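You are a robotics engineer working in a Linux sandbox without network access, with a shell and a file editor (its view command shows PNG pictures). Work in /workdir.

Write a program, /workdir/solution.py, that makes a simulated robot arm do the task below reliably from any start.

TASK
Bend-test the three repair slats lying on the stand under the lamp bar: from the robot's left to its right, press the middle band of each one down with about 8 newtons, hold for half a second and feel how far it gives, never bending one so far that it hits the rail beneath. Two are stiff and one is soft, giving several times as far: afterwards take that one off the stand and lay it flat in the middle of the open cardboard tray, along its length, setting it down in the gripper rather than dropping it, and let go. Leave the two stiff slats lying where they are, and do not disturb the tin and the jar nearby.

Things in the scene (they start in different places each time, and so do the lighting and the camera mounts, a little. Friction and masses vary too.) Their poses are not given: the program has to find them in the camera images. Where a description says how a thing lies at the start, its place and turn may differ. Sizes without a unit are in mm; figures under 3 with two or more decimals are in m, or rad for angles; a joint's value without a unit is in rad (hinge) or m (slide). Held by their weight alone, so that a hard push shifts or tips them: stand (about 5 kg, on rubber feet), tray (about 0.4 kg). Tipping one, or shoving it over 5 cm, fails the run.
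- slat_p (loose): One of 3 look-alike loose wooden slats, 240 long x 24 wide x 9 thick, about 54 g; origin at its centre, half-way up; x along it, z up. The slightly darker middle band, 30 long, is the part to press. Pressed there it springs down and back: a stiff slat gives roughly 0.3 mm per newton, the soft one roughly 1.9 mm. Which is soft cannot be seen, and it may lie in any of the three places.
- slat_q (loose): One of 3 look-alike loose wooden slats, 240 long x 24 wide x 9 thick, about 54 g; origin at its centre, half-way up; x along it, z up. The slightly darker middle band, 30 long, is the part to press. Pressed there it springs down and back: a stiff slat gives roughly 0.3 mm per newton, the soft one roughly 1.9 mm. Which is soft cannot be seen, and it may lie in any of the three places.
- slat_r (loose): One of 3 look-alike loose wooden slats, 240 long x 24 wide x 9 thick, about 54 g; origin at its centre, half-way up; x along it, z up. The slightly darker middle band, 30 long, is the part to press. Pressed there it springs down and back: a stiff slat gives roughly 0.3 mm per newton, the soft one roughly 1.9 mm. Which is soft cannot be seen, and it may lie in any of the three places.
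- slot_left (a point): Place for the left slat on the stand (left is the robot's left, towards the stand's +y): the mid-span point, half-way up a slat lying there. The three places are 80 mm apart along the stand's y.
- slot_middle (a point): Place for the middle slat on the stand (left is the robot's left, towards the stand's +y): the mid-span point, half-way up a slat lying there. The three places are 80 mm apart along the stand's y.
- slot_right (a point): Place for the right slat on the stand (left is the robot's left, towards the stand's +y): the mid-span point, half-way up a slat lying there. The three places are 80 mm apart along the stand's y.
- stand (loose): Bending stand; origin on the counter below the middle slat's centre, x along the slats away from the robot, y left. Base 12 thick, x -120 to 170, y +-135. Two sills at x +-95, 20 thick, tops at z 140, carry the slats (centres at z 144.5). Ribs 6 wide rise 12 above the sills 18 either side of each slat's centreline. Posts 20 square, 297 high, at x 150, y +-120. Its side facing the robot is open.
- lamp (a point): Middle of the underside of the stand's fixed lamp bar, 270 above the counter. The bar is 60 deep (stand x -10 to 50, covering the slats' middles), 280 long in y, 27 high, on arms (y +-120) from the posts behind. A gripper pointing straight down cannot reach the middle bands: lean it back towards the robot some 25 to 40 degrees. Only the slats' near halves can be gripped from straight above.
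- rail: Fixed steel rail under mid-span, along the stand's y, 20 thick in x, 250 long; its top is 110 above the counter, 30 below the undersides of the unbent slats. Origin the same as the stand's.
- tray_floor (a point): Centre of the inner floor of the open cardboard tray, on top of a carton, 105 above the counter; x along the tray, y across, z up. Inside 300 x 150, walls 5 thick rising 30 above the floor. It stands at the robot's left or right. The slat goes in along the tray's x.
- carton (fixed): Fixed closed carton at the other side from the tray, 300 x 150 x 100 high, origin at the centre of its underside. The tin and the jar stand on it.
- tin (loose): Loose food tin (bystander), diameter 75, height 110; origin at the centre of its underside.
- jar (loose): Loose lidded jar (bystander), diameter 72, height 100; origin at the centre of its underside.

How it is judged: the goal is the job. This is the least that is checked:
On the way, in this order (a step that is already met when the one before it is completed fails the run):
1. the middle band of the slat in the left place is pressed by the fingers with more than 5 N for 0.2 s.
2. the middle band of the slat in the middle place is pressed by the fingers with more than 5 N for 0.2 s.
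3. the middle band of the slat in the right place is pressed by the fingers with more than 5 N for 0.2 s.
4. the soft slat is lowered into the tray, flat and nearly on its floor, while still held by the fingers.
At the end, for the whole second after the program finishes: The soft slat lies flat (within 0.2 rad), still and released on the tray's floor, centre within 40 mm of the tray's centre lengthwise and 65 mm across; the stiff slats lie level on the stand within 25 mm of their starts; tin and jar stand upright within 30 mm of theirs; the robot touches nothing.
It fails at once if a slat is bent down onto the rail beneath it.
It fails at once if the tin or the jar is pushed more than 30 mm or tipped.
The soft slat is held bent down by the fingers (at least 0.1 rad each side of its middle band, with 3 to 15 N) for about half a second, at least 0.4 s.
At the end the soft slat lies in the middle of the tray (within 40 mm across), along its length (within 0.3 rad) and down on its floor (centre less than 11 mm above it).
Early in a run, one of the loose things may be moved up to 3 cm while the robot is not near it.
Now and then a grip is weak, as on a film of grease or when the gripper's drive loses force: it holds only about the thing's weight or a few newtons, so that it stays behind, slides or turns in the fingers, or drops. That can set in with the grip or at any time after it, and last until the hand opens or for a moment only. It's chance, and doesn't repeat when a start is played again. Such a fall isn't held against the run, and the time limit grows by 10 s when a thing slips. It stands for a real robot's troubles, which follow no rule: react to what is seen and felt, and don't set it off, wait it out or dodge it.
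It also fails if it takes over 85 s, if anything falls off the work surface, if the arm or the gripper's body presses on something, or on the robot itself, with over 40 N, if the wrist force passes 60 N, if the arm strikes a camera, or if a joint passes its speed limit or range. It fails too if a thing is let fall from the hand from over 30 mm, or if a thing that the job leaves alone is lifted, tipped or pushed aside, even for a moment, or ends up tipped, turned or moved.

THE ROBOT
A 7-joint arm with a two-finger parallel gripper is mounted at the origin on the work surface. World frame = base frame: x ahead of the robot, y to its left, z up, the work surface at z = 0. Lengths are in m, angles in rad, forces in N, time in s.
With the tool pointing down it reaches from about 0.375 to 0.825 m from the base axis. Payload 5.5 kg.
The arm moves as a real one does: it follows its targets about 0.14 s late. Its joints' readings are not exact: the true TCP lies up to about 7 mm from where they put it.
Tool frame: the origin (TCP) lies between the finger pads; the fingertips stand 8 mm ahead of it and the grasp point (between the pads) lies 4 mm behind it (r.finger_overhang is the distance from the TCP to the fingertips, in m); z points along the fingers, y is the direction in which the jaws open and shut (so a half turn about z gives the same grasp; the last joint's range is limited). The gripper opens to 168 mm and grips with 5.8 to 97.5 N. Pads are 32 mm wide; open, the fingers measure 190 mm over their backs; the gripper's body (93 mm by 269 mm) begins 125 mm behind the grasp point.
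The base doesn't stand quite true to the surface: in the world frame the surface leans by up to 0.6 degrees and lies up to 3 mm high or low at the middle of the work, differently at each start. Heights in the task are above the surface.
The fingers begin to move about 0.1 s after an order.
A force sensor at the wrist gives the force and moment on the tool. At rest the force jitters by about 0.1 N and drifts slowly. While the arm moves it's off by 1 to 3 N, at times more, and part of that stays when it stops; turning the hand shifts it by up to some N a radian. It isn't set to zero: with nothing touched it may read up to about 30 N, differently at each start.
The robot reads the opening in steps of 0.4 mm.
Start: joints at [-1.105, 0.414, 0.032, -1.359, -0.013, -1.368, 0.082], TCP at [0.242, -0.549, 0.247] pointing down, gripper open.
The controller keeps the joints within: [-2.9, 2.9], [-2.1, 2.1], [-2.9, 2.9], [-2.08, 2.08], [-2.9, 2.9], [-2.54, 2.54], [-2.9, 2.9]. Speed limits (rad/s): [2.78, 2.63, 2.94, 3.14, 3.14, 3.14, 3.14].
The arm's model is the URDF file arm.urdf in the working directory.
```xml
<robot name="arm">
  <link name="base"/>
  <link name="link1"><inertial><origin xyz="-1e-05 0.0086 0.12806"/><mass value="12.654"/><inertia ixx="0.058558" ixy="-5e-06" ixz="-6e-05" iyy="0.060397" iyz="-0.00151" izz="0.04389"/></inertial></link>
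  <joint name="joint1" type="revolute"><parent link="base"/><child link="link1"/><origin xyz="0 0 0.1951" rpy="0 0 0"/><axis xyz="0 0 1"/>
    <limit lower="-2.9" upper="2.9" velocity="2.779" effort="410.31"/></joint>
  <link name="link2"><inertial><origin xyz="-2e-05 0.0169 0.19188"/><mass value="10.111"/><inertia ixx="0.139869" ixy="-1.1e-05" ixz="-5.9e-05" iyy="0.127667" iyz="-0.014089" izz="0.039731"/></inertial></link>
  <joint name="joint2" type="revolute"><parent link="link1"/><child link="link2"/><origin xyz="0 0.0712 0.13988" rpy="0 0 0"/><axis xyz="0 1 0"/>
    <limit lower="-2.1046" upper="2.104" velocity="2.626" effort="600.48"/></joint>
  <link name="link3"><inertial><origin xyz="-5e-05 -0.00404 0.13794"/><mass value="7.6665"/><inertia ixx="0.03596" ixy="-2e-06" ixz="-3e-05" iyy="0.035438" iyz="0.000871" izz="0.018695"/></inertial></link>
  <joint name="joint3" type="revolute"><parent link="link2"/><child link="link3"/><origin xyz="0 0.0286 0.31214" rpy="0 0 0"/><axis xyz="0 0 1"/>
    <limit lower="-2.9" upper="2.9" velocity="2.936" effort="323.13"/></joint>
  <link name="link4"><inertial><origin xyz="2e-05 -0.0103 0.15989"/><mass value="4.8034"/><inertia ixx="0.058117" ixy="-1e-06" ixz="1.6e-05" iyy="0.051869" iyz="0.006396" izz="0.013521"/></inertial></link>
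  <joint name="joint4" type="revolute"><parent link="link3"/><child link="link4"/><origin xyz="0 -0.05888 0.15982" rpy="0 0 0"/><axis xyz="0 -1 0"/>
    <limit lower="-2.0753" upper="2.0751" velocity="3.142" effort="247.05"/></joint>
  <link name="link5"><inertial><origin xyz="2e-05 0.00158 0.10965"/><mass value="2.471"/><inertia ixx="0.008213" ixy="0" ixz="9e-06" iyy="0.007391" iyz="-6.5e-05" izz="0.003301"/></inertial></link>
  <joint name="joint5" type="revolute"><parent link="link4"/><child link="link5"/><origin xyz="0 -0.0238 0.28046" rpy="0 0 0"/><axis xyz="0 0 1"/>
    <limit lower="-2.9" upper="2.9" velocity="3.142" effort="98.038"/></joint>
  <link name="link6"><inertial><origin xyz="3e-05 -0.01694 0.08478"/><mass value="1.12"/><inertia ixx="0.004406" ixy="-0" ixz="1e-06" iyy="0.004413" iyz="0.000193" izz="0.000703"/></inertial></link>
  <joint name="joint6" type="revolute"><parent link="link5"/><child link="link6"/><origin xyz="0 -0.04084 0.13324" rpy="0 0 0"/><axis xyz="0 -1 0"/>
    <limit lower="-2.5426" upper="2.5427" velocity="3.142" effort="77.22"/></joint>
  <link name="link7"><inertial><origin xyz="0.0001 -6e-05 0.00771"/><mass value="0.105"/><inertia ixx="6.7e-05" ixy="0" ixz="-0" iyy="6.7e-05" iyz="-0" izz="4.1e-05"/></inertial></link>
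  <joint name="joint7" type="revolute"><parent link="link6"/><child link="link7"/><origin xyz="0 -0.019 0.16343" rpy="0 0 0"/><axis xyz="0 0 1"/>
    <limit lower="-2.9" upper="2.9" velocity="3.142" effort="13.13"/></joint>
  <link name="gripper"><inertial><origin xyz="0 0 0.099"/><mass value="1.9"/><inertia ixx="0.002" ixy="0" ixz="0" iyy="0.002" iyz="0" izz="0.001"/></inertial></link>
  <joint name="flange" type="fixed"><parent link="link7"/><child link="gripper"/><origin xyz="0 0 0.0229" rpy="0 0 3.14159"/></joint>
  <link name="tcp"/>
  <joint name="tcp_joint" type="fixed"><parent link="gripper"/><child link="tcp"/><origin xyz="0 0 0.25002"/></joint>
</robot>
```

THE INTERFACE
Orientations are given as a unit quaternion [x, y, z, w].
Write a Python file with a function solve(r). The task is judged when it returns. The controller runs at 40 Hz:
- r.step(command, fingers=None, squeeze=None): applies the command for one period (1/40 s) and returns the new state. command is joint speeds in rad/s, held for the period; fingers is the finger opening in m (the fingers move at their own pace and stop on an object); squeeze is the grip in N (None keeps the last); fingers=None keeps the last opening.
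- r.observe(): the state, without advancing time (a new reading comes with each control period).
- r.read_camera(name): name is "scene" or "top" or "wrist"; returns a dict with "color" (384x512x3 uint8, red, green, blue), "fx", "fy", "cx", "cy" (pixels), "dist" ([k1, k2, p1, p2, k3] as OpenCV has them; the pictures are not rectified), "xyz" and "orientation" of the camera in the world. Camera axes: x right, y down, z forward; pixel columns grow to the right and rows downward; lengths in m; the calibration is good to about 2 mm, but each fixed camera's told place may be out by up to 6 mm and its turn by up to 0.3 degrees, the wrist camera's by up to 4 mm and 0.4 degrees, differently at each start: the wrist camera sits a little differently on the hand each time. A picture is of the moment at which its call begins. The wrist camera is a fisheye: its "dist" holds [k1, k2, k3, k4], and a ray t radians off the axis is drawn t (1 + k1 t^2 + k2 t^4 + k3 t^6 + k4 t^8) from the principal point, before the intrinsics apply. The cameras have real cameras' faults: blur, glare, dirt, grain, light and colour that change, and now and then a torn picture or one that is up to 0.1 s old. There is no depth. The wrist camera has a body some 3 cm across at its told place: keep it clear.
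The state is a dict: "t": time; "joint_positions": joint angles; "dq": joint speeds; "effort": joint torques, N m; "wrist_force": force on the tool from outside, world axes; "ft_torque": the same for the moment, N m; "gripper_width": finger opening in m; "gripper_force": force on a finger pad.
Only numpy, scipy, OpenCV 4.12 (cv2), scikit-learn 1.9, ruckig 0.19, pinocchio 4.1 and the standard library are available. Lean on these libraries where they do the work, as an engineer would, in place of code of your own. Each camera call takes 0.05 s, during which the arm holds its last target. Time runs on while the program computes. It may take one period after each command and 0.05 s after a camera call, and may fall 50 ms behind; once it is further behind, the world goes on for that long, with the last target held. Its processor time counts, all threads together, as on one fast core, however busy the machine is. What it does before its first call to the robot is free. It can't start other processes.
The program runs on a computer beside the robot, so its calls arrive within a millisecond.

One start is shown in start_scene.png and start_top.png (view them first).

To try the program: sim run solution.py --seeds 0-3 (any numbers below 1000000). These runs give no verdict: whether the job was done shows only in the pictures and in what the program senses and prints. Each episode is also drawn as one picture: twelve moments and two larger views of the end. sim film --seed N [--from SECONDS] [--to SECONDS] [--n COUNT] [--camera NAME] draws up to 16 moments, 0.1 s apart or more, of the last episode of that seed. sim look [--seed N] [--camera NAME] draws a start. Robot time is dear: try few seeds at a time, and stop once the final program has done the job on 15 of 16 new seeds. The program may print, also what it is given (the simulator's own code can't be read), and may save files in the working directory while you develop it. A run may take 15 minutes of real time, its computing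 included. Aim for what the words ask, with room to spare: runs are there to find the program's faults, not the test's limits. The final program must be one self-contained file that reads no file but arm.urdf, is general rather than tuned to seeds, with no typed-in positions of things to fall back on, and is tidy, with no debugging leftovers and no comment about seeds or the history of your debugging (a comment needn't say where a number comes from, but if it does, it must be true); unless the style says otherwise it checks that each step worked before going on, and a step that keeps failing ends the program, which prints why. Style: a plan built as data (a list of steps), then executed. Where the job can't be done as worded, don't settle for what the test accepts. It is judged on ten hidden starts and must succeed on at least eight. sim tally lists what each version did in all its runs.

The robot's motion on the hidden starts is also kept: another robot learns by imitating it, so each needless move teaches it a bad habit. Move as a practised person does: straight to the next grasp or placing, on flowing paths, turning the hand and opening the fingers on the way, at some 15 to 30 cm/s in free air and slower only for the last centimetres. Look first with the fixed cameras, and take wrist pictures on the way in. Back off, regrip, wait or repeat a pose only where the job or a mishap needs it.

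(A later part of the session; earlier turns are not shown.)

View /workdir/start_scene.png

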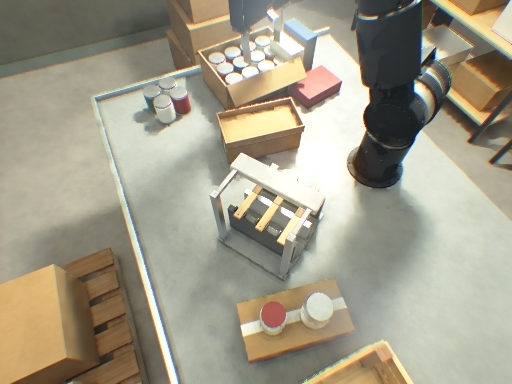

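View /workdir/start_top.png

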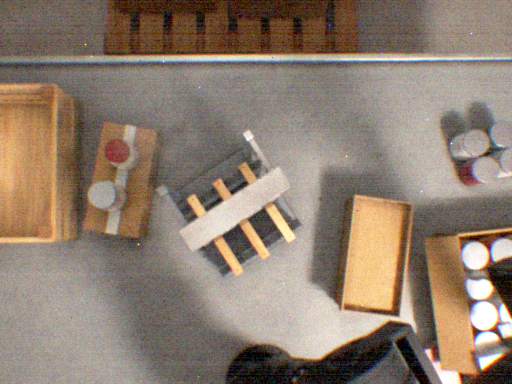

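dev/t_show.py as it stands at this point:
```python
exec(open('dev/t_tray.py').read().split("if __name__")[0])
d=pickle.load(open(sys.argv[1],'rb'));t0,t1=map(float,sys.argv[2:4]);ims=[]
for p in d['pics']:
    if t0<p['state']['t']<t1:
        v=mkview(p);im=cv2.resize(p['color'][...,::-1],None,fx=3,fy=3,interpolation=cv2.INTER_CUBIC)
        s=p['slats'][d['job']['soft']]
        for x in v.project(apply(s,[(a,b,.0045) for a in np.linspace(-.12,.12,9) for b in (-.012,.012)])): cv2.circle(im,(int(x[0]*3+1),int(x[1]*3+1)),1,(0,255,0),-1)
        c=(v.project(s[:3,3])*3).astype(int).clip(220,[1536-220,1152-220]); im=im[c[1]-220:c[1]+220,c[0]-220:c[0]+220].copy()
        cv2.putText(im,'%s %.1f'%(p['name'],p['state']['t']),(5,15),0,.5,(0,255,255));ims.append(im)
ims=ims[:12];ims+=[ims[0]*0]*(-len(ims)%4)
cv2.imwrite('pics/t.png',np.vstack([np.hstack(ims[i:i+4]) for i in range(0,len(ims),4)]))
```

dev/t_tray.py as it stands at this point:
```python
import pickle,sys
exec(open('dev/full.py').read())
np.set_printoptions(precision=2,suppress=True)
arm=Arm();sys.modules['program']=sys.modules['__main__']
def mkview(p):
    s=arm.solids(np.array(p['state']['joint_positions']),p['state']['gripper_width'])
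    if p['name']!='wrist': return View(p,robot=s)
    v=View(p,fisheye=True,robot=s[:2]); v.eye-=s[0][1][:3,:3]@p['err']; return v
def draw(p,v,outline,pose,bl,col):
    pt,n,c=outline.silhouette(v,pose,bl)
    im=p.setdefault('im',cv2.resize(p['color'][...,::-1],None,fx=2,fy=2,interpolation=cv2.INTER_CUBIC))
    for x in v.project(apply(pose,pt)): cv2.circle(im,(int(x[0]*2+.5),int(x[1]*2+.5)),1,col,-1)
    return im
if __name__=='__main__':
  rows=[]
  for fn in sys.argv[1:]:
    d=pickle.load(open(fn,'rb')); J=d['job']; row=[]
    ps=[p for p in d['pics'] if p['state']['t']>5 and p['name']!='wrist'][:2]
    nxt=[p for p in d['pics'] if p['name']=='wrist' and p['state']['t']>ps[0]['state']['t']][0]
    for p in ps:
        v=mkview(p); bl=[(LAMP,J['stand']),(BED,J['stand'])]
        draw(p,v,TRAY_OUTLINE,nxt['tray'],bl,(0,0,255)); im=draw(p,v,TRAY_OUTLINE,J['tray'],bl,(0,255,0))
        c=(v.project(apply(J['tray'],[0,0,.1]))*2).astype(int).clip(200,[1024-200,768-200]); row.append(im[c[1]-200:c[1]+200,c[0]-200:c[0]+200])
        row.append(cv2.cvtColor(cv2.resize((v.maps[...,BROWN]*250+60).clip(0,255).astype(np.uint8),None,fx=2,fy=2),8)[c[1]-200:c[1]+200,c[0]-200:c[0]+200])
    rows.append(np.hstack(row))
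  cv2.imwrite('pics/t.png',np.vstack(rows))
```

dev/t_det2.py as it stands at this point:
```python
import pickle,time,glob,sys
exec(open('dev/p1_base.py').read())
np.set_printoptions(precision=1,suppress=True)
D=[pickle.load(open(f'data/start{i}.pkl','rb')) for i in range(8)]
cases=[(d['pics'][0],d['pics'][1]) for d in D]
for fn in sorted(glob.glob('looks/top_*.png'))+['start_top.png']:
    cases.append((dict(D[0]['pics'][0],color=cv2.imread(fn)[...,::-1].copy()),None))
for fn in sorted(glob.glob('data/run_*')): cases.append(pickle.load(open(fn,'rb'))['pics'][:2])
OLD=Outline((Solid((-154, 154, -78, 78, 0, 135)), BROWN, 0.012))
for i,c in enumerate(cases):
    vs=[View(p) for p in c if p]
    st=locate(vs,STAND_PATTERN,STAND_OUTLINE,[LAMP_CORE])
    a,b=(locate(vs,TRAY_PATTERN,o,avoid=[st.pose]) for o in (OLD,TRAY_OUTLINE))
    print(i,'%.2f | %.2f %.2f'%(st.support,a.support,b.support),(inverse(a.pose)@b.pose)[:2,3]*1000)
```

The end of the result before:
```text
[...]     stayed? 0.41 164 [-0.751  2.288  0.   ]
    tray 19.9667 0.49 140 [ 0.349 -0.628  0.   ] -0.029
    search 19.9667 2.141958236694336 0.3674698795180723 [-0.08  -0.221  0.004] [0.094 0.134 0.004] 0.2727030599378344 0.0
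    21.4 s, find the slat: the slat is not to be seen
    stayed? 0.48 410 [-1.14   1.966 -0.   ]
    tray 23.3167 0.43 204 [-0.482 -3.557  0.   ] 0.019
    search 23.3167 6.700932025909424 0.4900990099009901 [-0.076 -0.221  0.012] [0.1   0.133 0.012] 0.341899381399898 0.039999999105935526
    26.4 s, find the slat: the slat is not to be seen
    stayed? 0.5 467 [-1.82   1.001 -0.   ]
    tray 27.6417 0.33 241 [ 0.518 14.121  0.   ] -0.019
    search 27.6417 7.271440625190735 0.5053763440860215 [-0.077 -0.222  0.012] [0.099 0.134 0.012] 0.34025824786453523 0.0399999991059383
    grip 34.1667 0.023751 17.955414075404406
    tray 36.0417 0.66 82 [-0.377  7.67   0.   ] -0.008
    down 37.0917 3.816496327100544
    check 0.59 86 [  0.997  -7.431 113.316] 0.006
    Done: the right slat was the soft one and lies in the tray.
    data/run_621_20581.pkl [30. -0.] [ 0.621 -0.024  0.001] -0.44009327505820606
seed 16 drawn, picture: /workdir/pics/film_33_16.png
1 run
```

```bash
cd /workdir && cat > dev/t_tr4.py <<'E'
exec(open('dev/t_tray.py').read().split("if __name__")[0])
rows=[]
for fn in sys.argv[1:]:
    d=pickle.load(open(fn,'rb')); J=d['job'];P=d['pics'];row=[]
    idx=[0]+[i for i,p in enumerate(P) if p['state']['t']>8][:3]+[len(P)-2]
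    for i in idx:
        p=P[i];p['err']=P[-1]['err'];v=mkview(p); bl=[(LAMP,J['stand']),(BED,J['stand'])]
        draw(p,v,TRAY_OUTLINE,P[min(i+3,len(P)-1)]['tray'],bl,(0,0,255)); im=draw(p,v,TRAY_OUTLINE,J['tray'],bl,(0,255,0))
        c=(v.project(apply(J['tray'],[0,0,.1]))*2).astype(int).clip(190,[1024-190,768-190]); row.append(im[c[1]-190:c[1]+190,c[0]-190:c[0]+190])
    rows.append(np.hstack(row))
cv2.imwrite('pics/t.png',np.vstack(rows))
E
python3 dev/t_tr4.py data/run_660_20468.pkl data/run_621_20581.pkl data/run_644_20429.pkl
```

View /workdir/pics/t.png

View /workdir/pics/film_31_14.png

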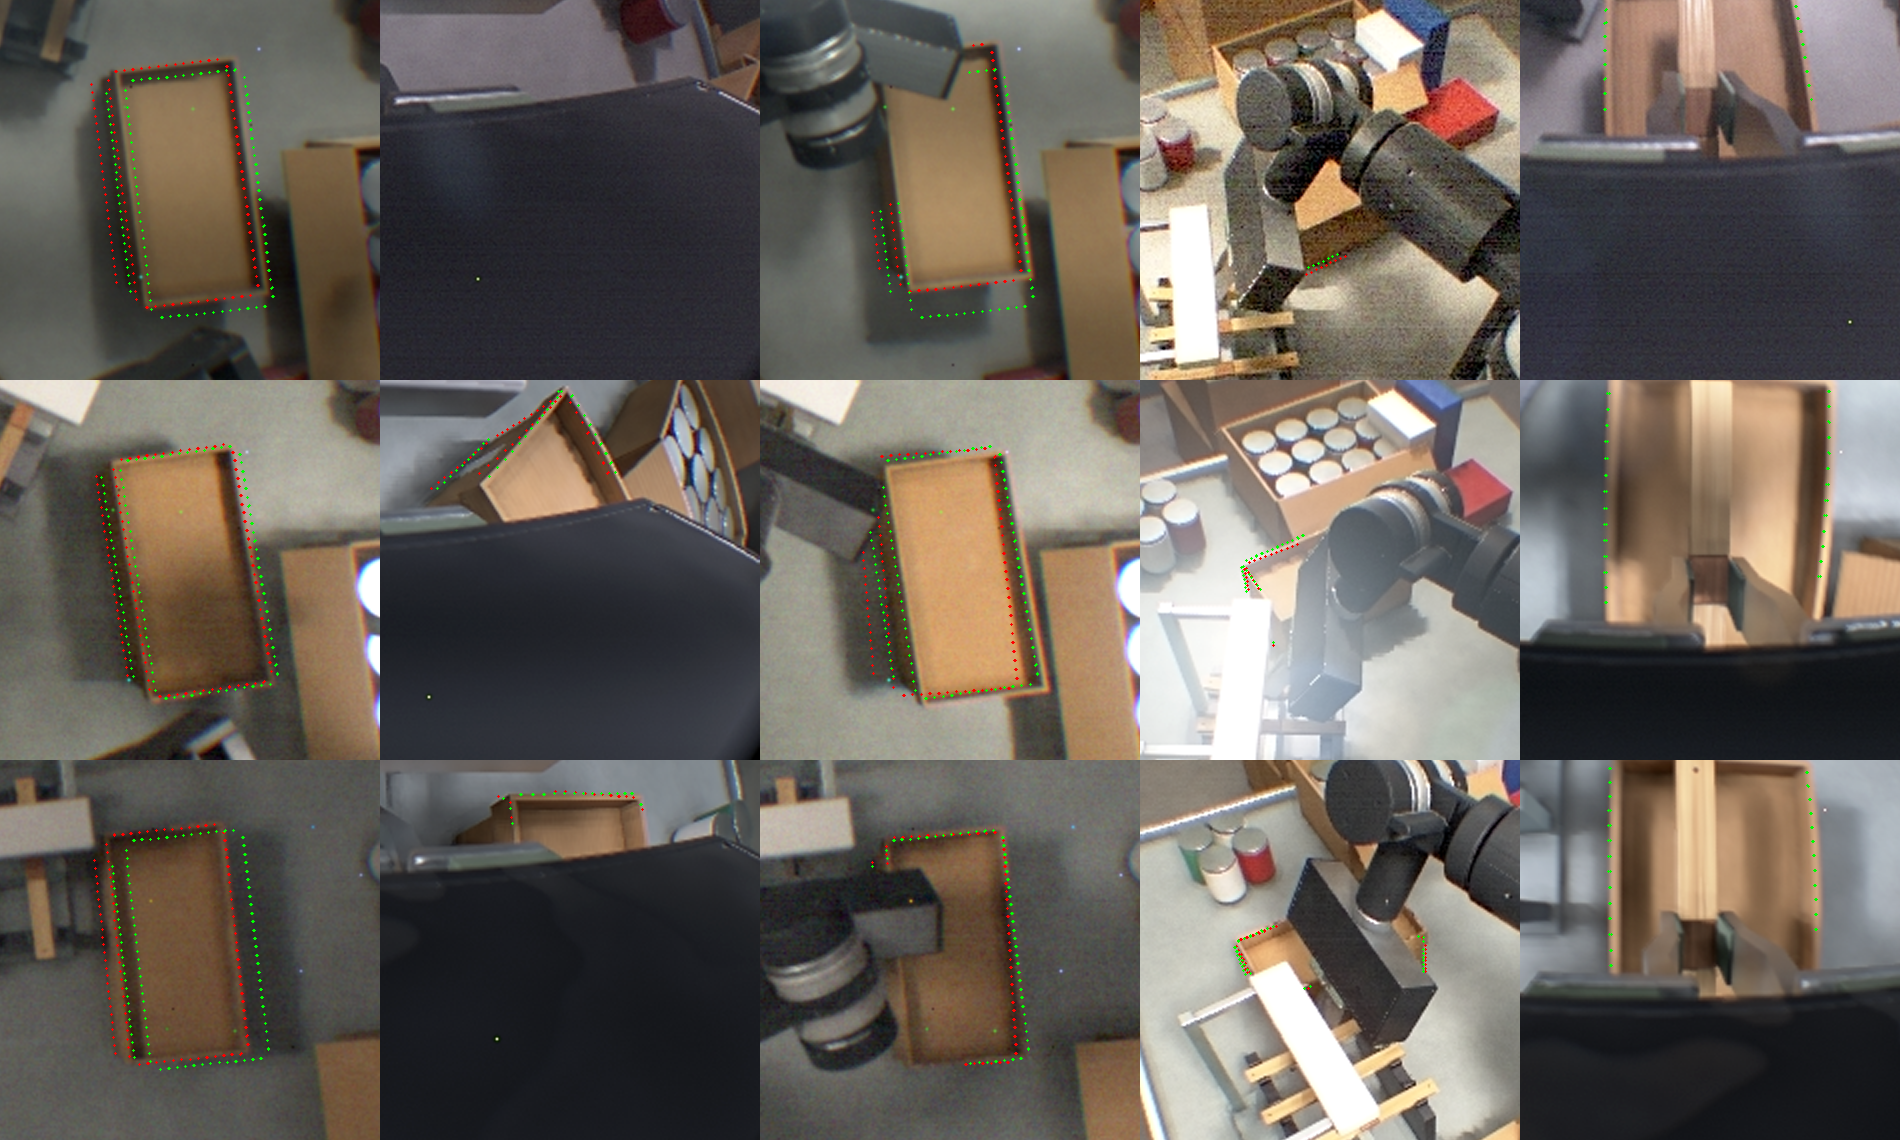

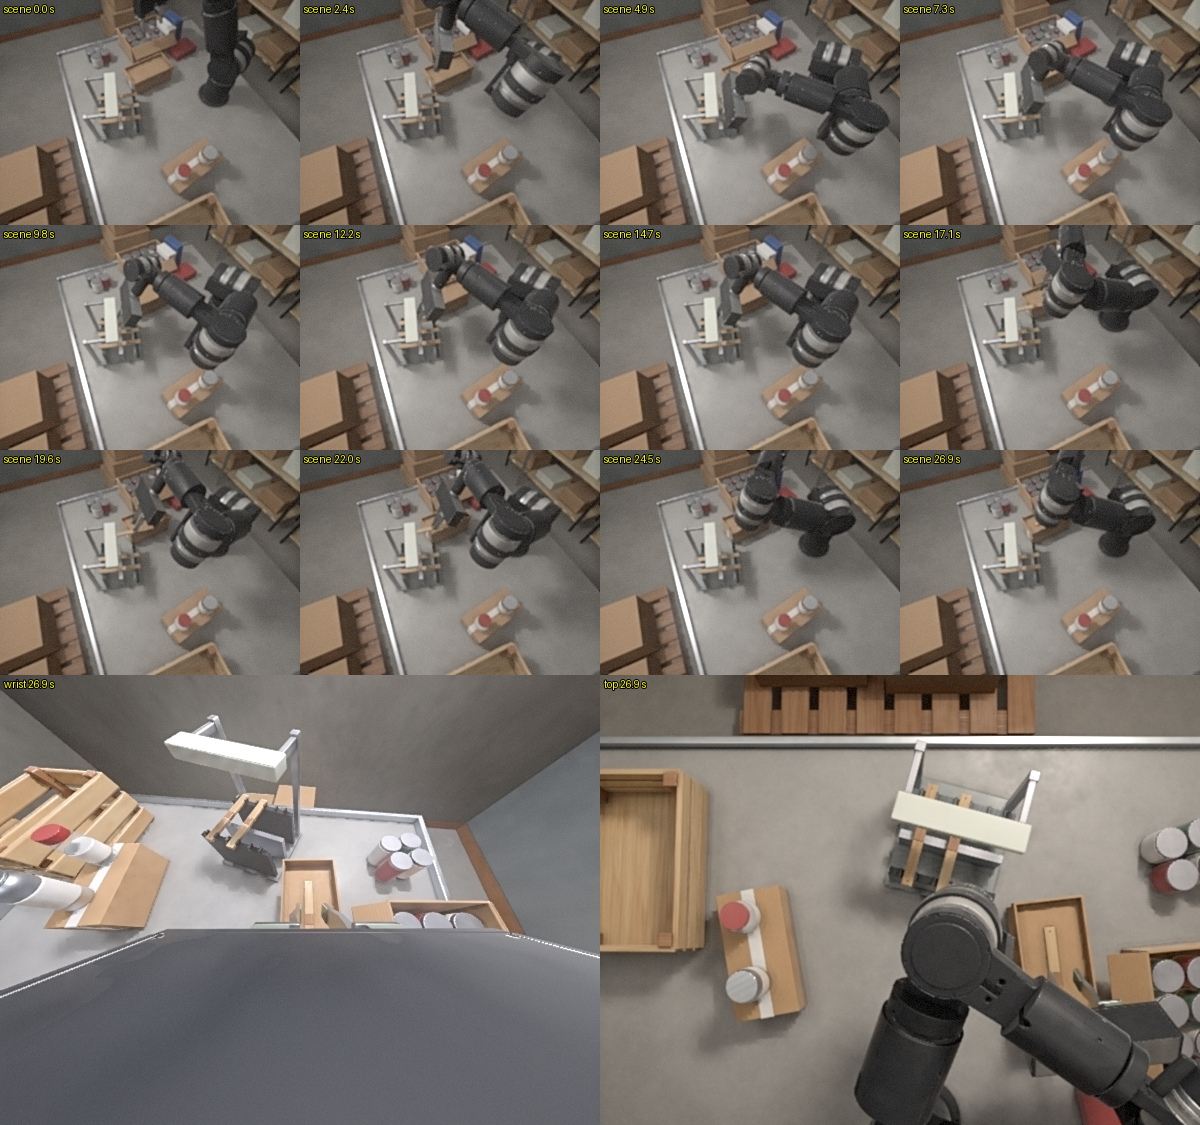

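```bash
cd /workdir && cat > dev/t_map.py <<'E'
exec(open('dev/t_tray.py').read().split("if __name__")[0])
def chans(p):
    image = cv2.GaussianBlur(p["color"].astype(np.float32), (0, 0), 0.8)
    sample = image[::8, ::8].reshape(-1, 3) + 1
    level = sample.mean(axis=1); usable = level >= np.median(level)
    grey = np.median(sample[usable] / level[usable, None], axis=0)
    exposure = float(np.median(level[usable]))
    return [c / float(g * exposure) for c, g in zip(cv2.split(image), grey)]
rows=[]
for fn in sys.argv[1:]:
    d=pickle.load(open(fn,'rb')); J=d['job'];P=d['pics'];row=[]
    idx=[[i for i,p in enumerate(P) if p['state']['t']>8 and p['name']=='top'][0],len(P)-2]
    for i in idx:
        p=P[i];v=mkview(p);r,g,b=chans(p);L=(r+g+b)/3
        c=(v.project(apply(J['tray'],[0.05*(i==idx[1]),0,.1]))).astype(int).clip(75,[512-75,384-75]);cut=lambda a:cv2.resize(a[c[1]-75:c[1]+75,c[0]-75:c[0]+75],None,fx=1.6,fy=1.6)
        gr=lambda a:cv2.cvtColor((cut(a)*200+40).clip(0,255).astype(np.uint8),8)
        row+=[cut(p['color'][...,::-1]),gr(v.maps[...,BROWN]),gr(np.minimum(r-b,2.5*(g-b))/(L+.05)),gr((r-b)/(L+.05))]
    rows.append(np.hstack(row))
cv2.imwrite('pics/t.png',np.vstack(rows))
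E
python3 dev/t_map.py data/run_660_20468.pkl data/run_621_20581.pkl data/run_644_20429.pkl data/run_481_19400.pkl data/run_473_19346.pkl data/run_469_19654.pkl
```

View /workdir/pics/t.png

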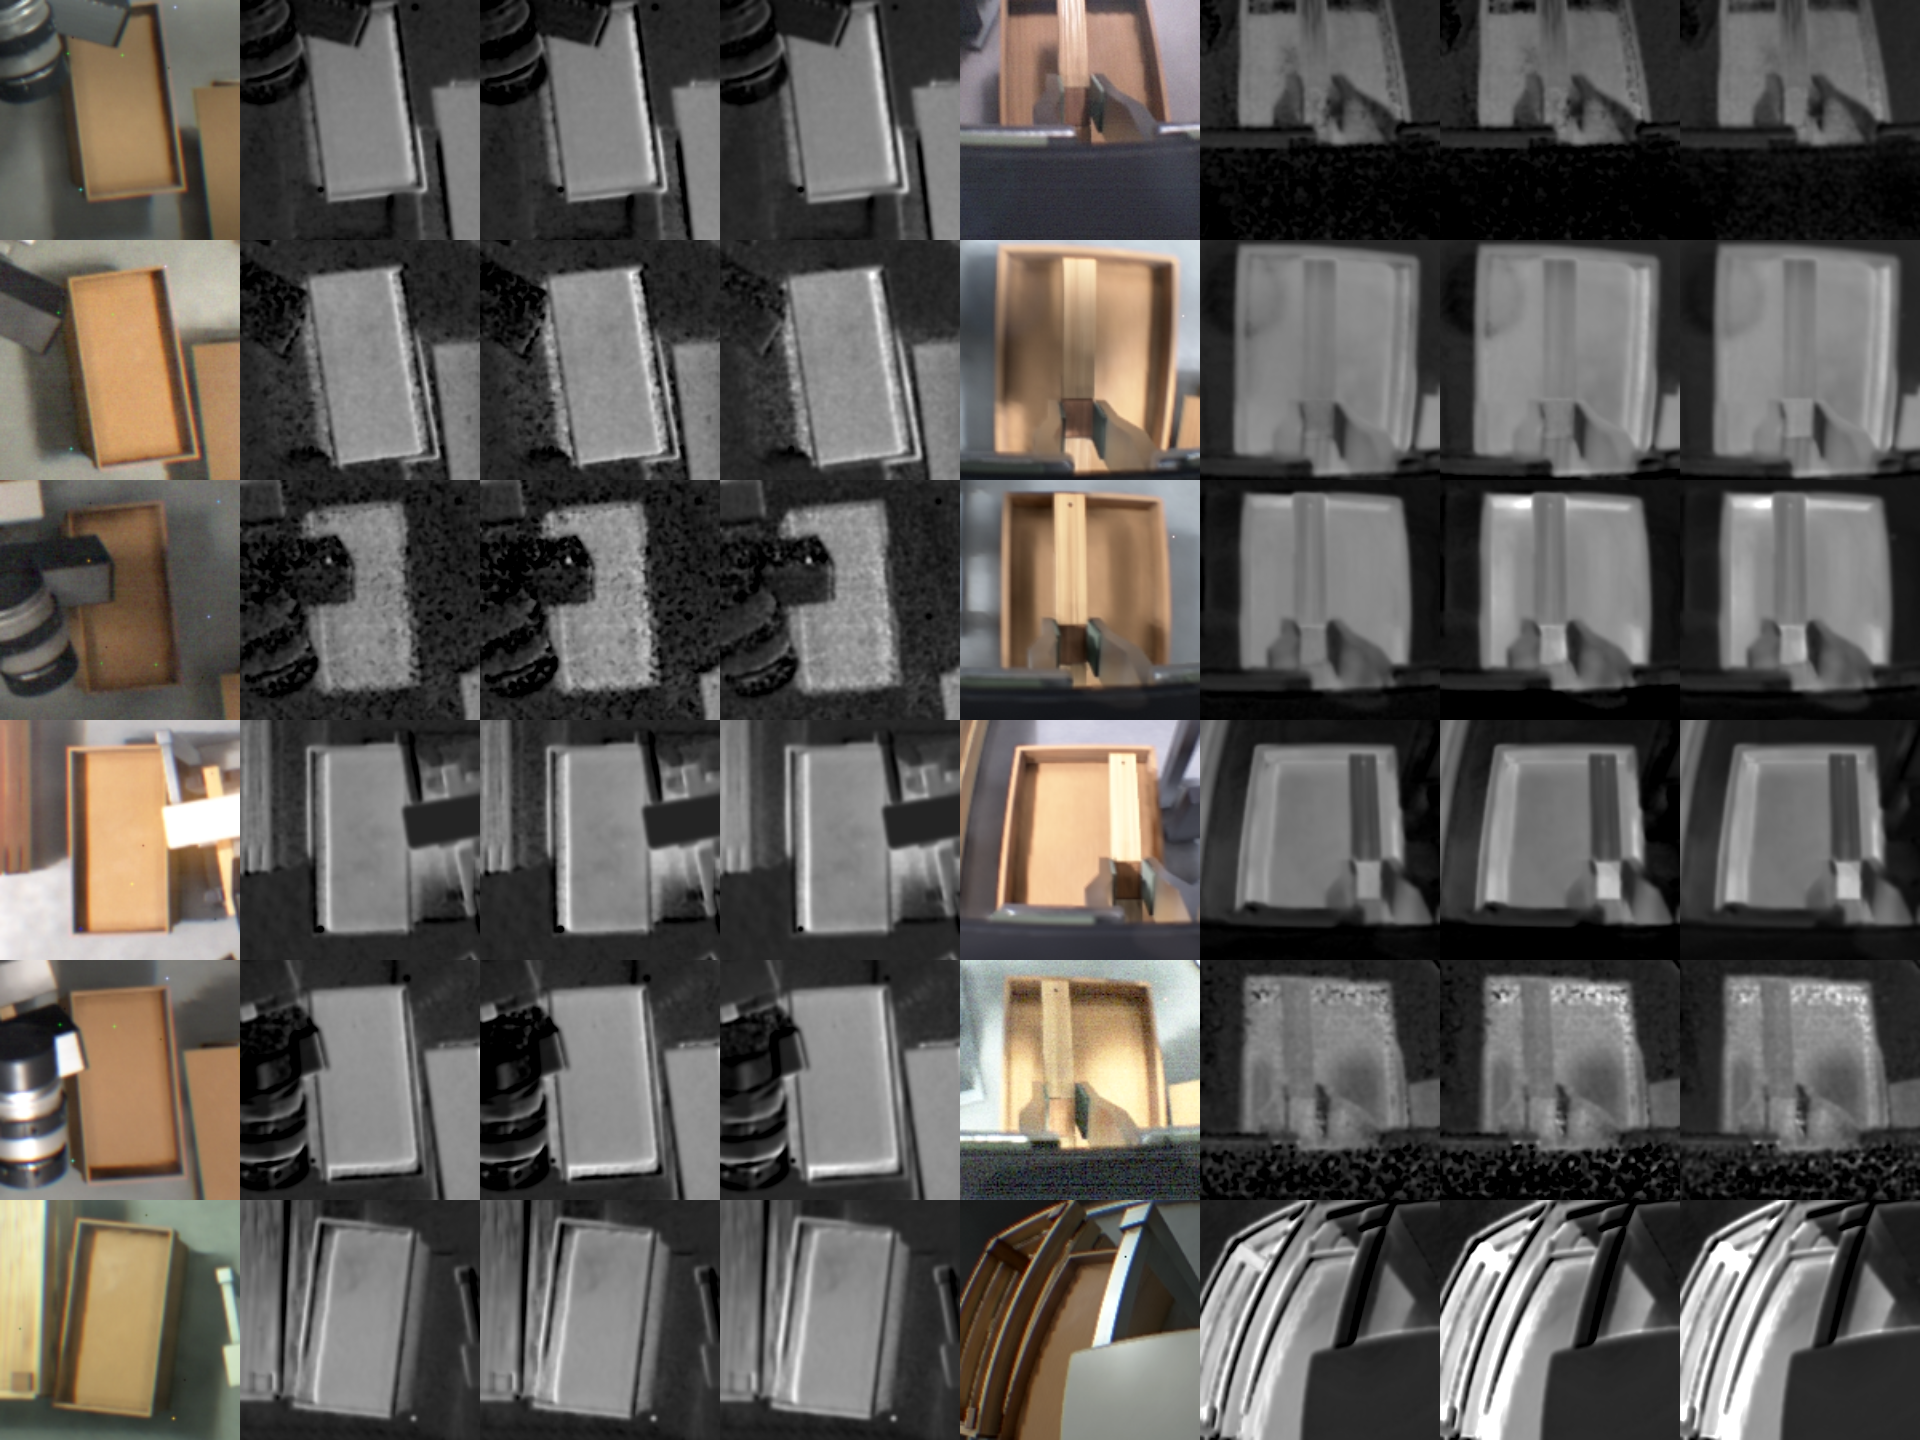

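```bash
cd /workdir && cat > dev/t_tray5.py <<'E'
import glob,sys
part=int(sys.argv[1]);sys.argv=sys.argv[:1]
exec(open('dev/t_tray.py').read().split("if __name__")[0])
IN=Solid((-152,152,-77,77,105,135));IN.half[:,2]*=-1
BOX=Solid((-154, 154, -78, 78, 0, 135))
OS=[TRAY_OUTLINE,Outline((BOX,BROWN,.012),(IN,WOOD,.012)),Outline((BOX,BROWN,.016),(IN,WOOD,.008)),Outline((BOX,BROWN,.012),(IN,WOOD,.012),(IN,LIGHT,.024))]
rng=np.random.default_rng(0);seen=set();k=0
for fn in sorted(glob.glob('data/run_*'),key=lambda f:-int(f.split('_')[2][:-4])):
    d=pickle.load(open(fn,'rb')); J=d['job'];P=d['pics']
    key=tuple(np.round(J['stand'][:2,3]/.02)); 
    ws=[p for p in P if p['state']['t']>11 and p['name']=='wrist' and .015<p['state']['gripper_width']<.026]
    if key in seen or not ws: continue
    seen.add(key);k+=1
    if k%2!=part: continue
    for p in P: p.setdefault('err',np.zeros(3))
    ps=[p for p in P if p['state']['t']>5 and p['name']!='wrist'][:2]
    hw=[p for p in P if p['name']=='wrist' and abs(p['state']['t']-ps[0]['state']['t'])<.01]
    bl=[(LAMP,J['stand']),(BED,J['stand'])]
    fv=[mkview(p) for p in ps]
    for v in fv:
        fit = fit_outline([v], STAND_OUTLINE, J['stand'], (0.01, 0.01, 0, 0, 0, 0), [(LAMP_CORE, J['stand'])])
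        if fit.support > 0.55 and fit.seen > 30: v.eye += J['stand'][:3, 3] - fit.pose[:3, 3]
    print(fn)
    for nm,views in (('top',fv[:1]),('hold',fv+[mkview(p) for p in hw]),('wrist',[mkview(ws[0])]),('all',fv+[mkview(ws[0])])):
        line='   %5s '%nm
        for o in OS:
            E=[];S=[]
            for _ in range(4):
                t=J['tray']@frame(*rng.uniform(-.02,.02,2),0,rng.uniform(-.02,.02))
                f=fit_outline(views,o,best_shift(views,o,t,.04,bl),(0.01,0.01,0,0,0,.06),bl); E.append([*(inverse(J['tray'])@f.pose)[:2,3]*1000,100*heading(inverse(J['tray'])@f.pose)]);S.append(f.support)
            E=np.array(E); line+=' | %4.0f %4.0f %3.0f sd %2.0f s %.2f'%(*E.mean(0),E.std(0).max(),np.min(S))
        print(line)
E
(OMP_NUM_THREADS=1 python3 dev/t_tray5.py 1 > /tmp/o3 &  OMP_NUM_THREADS=1 python3 dev/t_tray5.py 0; wait); cat /tmp/o3
```

```text
data/run_587_20520.pkl
     top  |  -10    9   0 sd  0 s 0.67 |   -5    4  -4 sd  0 s 0.66 |   -4    4  -4 sd  0 s 0.69 |   -6    8  -1 sd  1 s 0.62
    hold  |   -8   11   3 sd  1 s 0.60 |   -5    9   0 sd  0 s 0.63 |   -4    9   0 sd  0 s 0.67 |   -6    9   1 sd  0 s 0.63
   wrist  |    0    2  -1 sd  0 s 0.69 |   -9    9  -1 sd  0 s 0.60 |   19    8  -1 sd  0 s 0.59 |   -9    8  -1 sd  0 s 0.57
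     all  |   -1    6  -3 sd  2 s 0.55 |   -8    8   0 sd  0 s 0.62 |   -7    8  -0 sd  0 s 0.63 |   -8    9  -0 sd  0 s 0.63
data/run_644_20429.pkl
     top  |   -0    8  -7 sd  0 s 0.68 |   -1    5  -6 sd  3 s 0.50 |   -3    1  -3 sd  4 s 0.56 |   -1    5  -6 sd  1 s 0.44
    hold  |    0    8  -6 sd  0 s 0.72 |    0    4  -3 sd  3 s 0.55 |    2    0  -3 sd  3 s 0.48 |   -0    6  -4 sd  1 s 0.51
   wrist  |   -0   -0   0 sd  0 s 0.58 |    7    3  -0 sd  7 s 0.30 |   14    5  -0 sd  1 s 0.47 |   -0    4   1 sd  0 s 0.36
     all  |   -1    1  -1 sd  0 s 0.71 |    0    4  -2 sd  2 s 0.46 |   -0    4  -1 sd  2 s 0.45 |   -1    4   0 sd  1 s 0.48
data/run_698_20056.pkl
     top  |    4    2  -0 sd  0 s 0.78 |    8    3  -1 sd  0 s 0.69 |    7    5  -0 sd  0 s 0.77 |    9  -13  -1 sd  1 s 0.33
    hold  |    3    2  -0 sd  0 s 0.76 |    8    4  -1 sd  0 s 0.67 |    8    5  -0 sd  0 s 0.68 |    7   -6  -3 sd 10 s 0.42
   wrist  |   -2    0   0 sd  0 s 0.86 |   -2    1   0 sd  0 s 0.30 |   16    7   0 sd  0 s 0.39 |   -2    2   0 sd  0 s 0.28
     all  |   -1    1   0 sd  0 s 0.76 |    5    2  -1 sd  0 s 0.46 |    9    6   0 sd  0 s 0.51 |    5    3  -1 sd  0 s 0.42
data/run_477_19691.pkl
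     top  |   -0    1  -1 sd  0 s 0.79 |    2    0  -2 sd  1 s 0.49 |    2    1  -1 sd  6 s 0.49 |    3   -0  -3 sd  1 s 0.43
    hold  |    4   -0  -2 sd  0 s 0.72 |    3   -1  -2 sd  0 s 0.51 |    3    0  -2 sd  0 s 0.45 |    4   -0  -2 sd  0 s 0.48
   wrist  |   -0   -0   0 sd  0 s 0.48 |    3   -7  -1 sd 12 s 0.33 |   18   -5  -0 sd 14 s 0.40 |   -2  -19  -1 sd  3 s 0.50
     all  |   -0    0  -1 sd  0 s 0.62 |   -0    2  -2 sd  2 s 0.40 |    1    7  -1 sd  1 s 0.39 |    0    4  -1 sd  1 s 0.35
data/run_549_19400.pkl
     top  |   -1    1  -0 sd  0 s 0.79 |   -2   12  -0 sd  0 s 0.56 |   -2   12  -0 sd  0 s 0.69 |   -3   12  -0 sd  0 s 0.56
    hold  |   -1   -0   0 sd  0 s 0.83 |   -3   -1   0 sd  0 s 0.72 |   -3   -1   0 sd  0 s 0.67 |   -3   -1   0 sd  0 s 0.67
   wrist  |    0   -1   0 sd  0 s 0.86 |    8    3   2 sd 16 s 0.33 |   25    9   1 sd  0 s 0.60 |   -6    5   2 sd  3 s 0.31
     all  |   -0   -1   0 sd  0 s 0.81 |   -1   -1   0 sd  0 s 0.66 |   -2   -2   0 sd  0 s 0.60 |   -3   -1   0 sd  0 s 0.62
data/run_473_19346.pkl
     top  |    2   13  -3 sd  0 s 0.80 |    2    7  -2 sd  6 s 0.63 |    2    2  -2 sd  0 s 0.81 |    3    4  -3 sd  0 s 0.65
    hold  |    1   13  -2 sd  0 s 0.64 |    2    4  -2 sd  5 s 0.54 |    3    2  -2 sd  0 s 0.62 |    3    4  -3 sd  0 s 0.57
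   wrist  |   -0    1  -1 sd  0 s 0.89 |   15    2  -1 sd  9 s 0.57 |   20    4  -2 sd  0 s 0.59 |   -1    4  -3 sd  0 s 0.54
     all  |    0    2  -2 sd  4 s 0.52 |    0    1  -1 sd  0 s 0.59 |    1    2  -2 sd  0 s 0.58 |    1    4  -2 sd  1 s 0.57
data/run_654_8460.pkl
     top  |   -4    1   0 sd  0 s 0.88 |    0   -9   3 sd  9 s 0.55 |    1  -17   6 sd  0 s 0.54 |    1  -10   1 sd  6 s 0.46
    hold  |   -3    1   0 sd  0 s 0.89 |    0   -9   3 sd  9 s 0.53 |    1  -17   6 sd  0 s 0.51 |    1   -6  -2 sd  2 s 0.47
   wrist  |    1   -0  -0 sd  0 s 0.90 |    6   -1   2 sd 10 s 0.35 |   23    6   0 sd  0 s 0.46 |   -2   -2   5 sd  3 s 0.28
     all  |   -0    0   0 sd  0 s 0.77 |    0   -5   1 sd  8 s 0.46 |    0  -13  -0 sd  4 s 0.38 |    0   -3   1 sd  3 s 0.36
data/run_621_20581.pkl
     top  |    5   22  -2 sd  3 s 0.62 |    5   11  -0 sd  0 s 0.59 |    5    0  -1 sd  0 s 0.72 |    5   11  -0 sd  0 s 0.57
    hold  |    2   14  -4 sd  3 s 0.53 |    2   12  -1 sd  0 s 0.61 |    3    8   3 sd  3 s 0.54 |    4   12  -0 sd  0 s 0.59
   wrist  |   -0   -0   0 sd  0 s 0.66 |   11    6   0 sd  0 s 0.45 |   11    7   0 sd  0 s 0.53 |    5    7   0 sd  5 s 0.38
     all  |    0    5   0 sd 10 s 0.53 |    1    8  -1 sd  2 s 0.41 |    5    5   4 sd  1 s 0.42 |    5    8   0 sd  2 s 0.35
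data/run_660_20468.pkl
     top  |   35   12   1 sd  0 s 0.78 |   30    5   5 sd  3 s 0.54 |   27    4   3 sd  0 s 0.65 |   28    7   4 sd  0 s 0.58
    hold  |   35   12   1 sd  0 s 0.75 |   33    5   5 sd  3 s 0.56 |   27    3   2 sd  0 s 0.64 |   28    6   4 sd  0 s 0.59
   wrist  |   10   -1   1 sd 16 s 0.72 |    1    2   1 sd  2 s 0.34 |   18    5   1 sd  0 s 0.60 |   18    5   1 sd  0 s 0.46
     all  |   28   12   1 sd 16 s 0.44 |   27    3   3 sd  4 s 0.44 |   27    3   2 sd  0 s 0.57 |   25    5   2 sd  4 s 0.44
data/run_591_20096.pkl
     top  |    3    4   1 sd  0 s 0.89 |    6    8  -2 sd  3 s 0.44 |    8   15   0 sd  0 s 0.48 |    6   12  -4 sd  2 s 0.33
    hold  |    3    4   0 sd  0 s 0.77 |    9    4   0 sd  0 s 0.60 |    9    5  -0 sd  0 s 0.55 |    8    5   1 sd  0 s 0.55
   wrist  |   -0   -0   0 sd  0 s 0.82 |    1   -7  -0 sd 10 s 0.45 |    8   -7  -0 sd 10 s 0.46 |    0    5   1 sd 10 s 0.40
     all  |    1    3  -1 sd  0 s 0.68 |    3    3  -1 sd  0 s 0.44 |    3    6   1 sd  0 s 0.37 |    3    5   1 sd  0 s 0.36
data/run_634_19929.pkl
     top  |   -0   -3  -1 sd  7 s 0.62 |    0  -16  -0 sd  0 s 0.40 |    4  -15  -3 sd  0 s 0.31 |    1  -16  -1 sd  0 s 0.29
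    hold  |    1   -0   0 sd  0 s 0.62 |    3   -2  -3 sd  2 s 0.45 |    5   -8  -2 sd  3 s 0.42 |    3   -6  -4 sd  2 s 0.36
   wrist  |   -1   -0  -1 sd  0 s 0.73 |   14   -2  -1 sd  7 s 0.34 |   14  -15  -0 sd  0 s 0.41 |   10    8  -1 sd  6 s 0.37
     all  |   -0   -0  -0 sd  0 s 0.65 |   -0   -6  -2 sd  5 s 0.29 |    4  -11  -2 sd  2 s 0.30 |    1   -3  -3 sd  4 s 0.26
data/run_469_19654.pkl
     top  |   -3    6  -2 sd  0 s 0.79 |   -6   -3  -2 sd  8 s 0.43 |   -7    4  -3 sd  0 s 0.76 |   -7  -12  -1 sd  1 s 0.44
    hold  |   -1    6  -2 sd  0 s 0.76 |   -4    2  -2 sd  5 s 0.36 |   -7    1  -2 sd  5 s 0.36 |   -7   -7  -5 sd  0 s 0.32
   wrist  |    0    0  -0 sd  0 s 0.57 |    1   -0  -4 sd  0 s 0.39 |   12  -10  -2 sd  4 s 0.43 |   -7  -10   2 sd  2 s 0.26
     all  |    1    6  -3 sd  0 s 0.70 |   -7   -6  -2 sd  6 s 0.33 |   -7  -10  -2 sd  0 s 0.37 |   -8   -9  -3 sd  2 s 0.33
data/run_481_19400.pkl
     top  |    4  -27   0 sd  0 s 0.80 |    3  -14   0 sd  3 s 0.47 |    3  -17   0 sd  0 s 0.53 |    4  -17   0 sd  0 s 0.51
    hold  |    5   -5   1 sd  6 s 0.66 |    5  -10   0 sd  0 s 0.55 |    7  -10  -0 sd  0 s 0.56 |    4  -11   0 sd  0 s 0.49
   wrist  |   -0   -2   0 sd  0 s 0.92 |   -1  -10   3 sd  2 s 0.43 |   24  -11   1 sd  0 s 0.50 |   -1  -10   4 sd  1 s 0.38
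     all  |    4   -1   1 sd  0 s 0.60 |    1  -10   0 sd  0 s 0.49 |    0  -10   0 sd  0 s 0.50 |    2  -11   0 sd  0 s 0.47
data/run_550_8461.pkl
     top  |    8    0  -1 sd  0 s 0.84 |   10    1  -2 sd  0 s 0.85 |   13    1  -2 sd  0 s 0.74 |   11   -0  -0 sd  1 s 0.71
    hold  |    8   -0  -1 sd  0 s 0.62 |   10   -4  -1 sd  1 s 0.48 |   12   -2   1 sd  1 s 0.41 |   10   -3  -0 sd  1 s 0.47
   wrist  |   -1   -0  -1 sd  1 s 0.89 |   -1   -2  -0 sd  0 s 0.53 |   22    8  -0 sd  6 s 0.50 |   -2   -2  -0 sd  0 s 0.51
     all  |    8    0  -1 sd  0 s 0.63 |   10   -2   1 sd  0 s 0.43 |   12   -3   1 sd  0 s 0.39 |    9   -3   0 sd  0 s 0.42
data/run_561_8458.pkl
     top  |    4   -0   2 sd  6 s 0.87 |    9   -6   3 sd  0 s 0.79 |   10   -6   3 sd  0 s 0.81 |    9   -6   3 sd  0 s 0.70
    hold  |    4   -7   3 sd  0 s 0.78 |    6   -5   1 sd  1 s 0.66 |    9   -6   2 sd  0 s 0.66 |    8   -6   2 sd  1 s 0.66
   wrist  |   -4   -6   3 sd  2 s 0.63 |   -4   -3   3 sd  3 s 0.38 |    1   -3   4 sd 10 s 0.41 |   -4   -3   2 sd  2 s 0.38
     all  |    3   -7   3 sd  0 s 0.68 |    3   -3   1 sd  3 s 0.49 |    9   -5   3 sd  0 s 0.49 |    5   -4   3 sd  1 s 0.49
Traceback (most recent call last):
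  File "/workdir/dev/t_tray5.py", line 17, in <module>
    hw=[p for p in P if p['name']=='wrist' and abs(p['state']['t']-ps[0]['state']['t'])<.01]
                                                                   ~~^^^
IndexError: list index out of range
```

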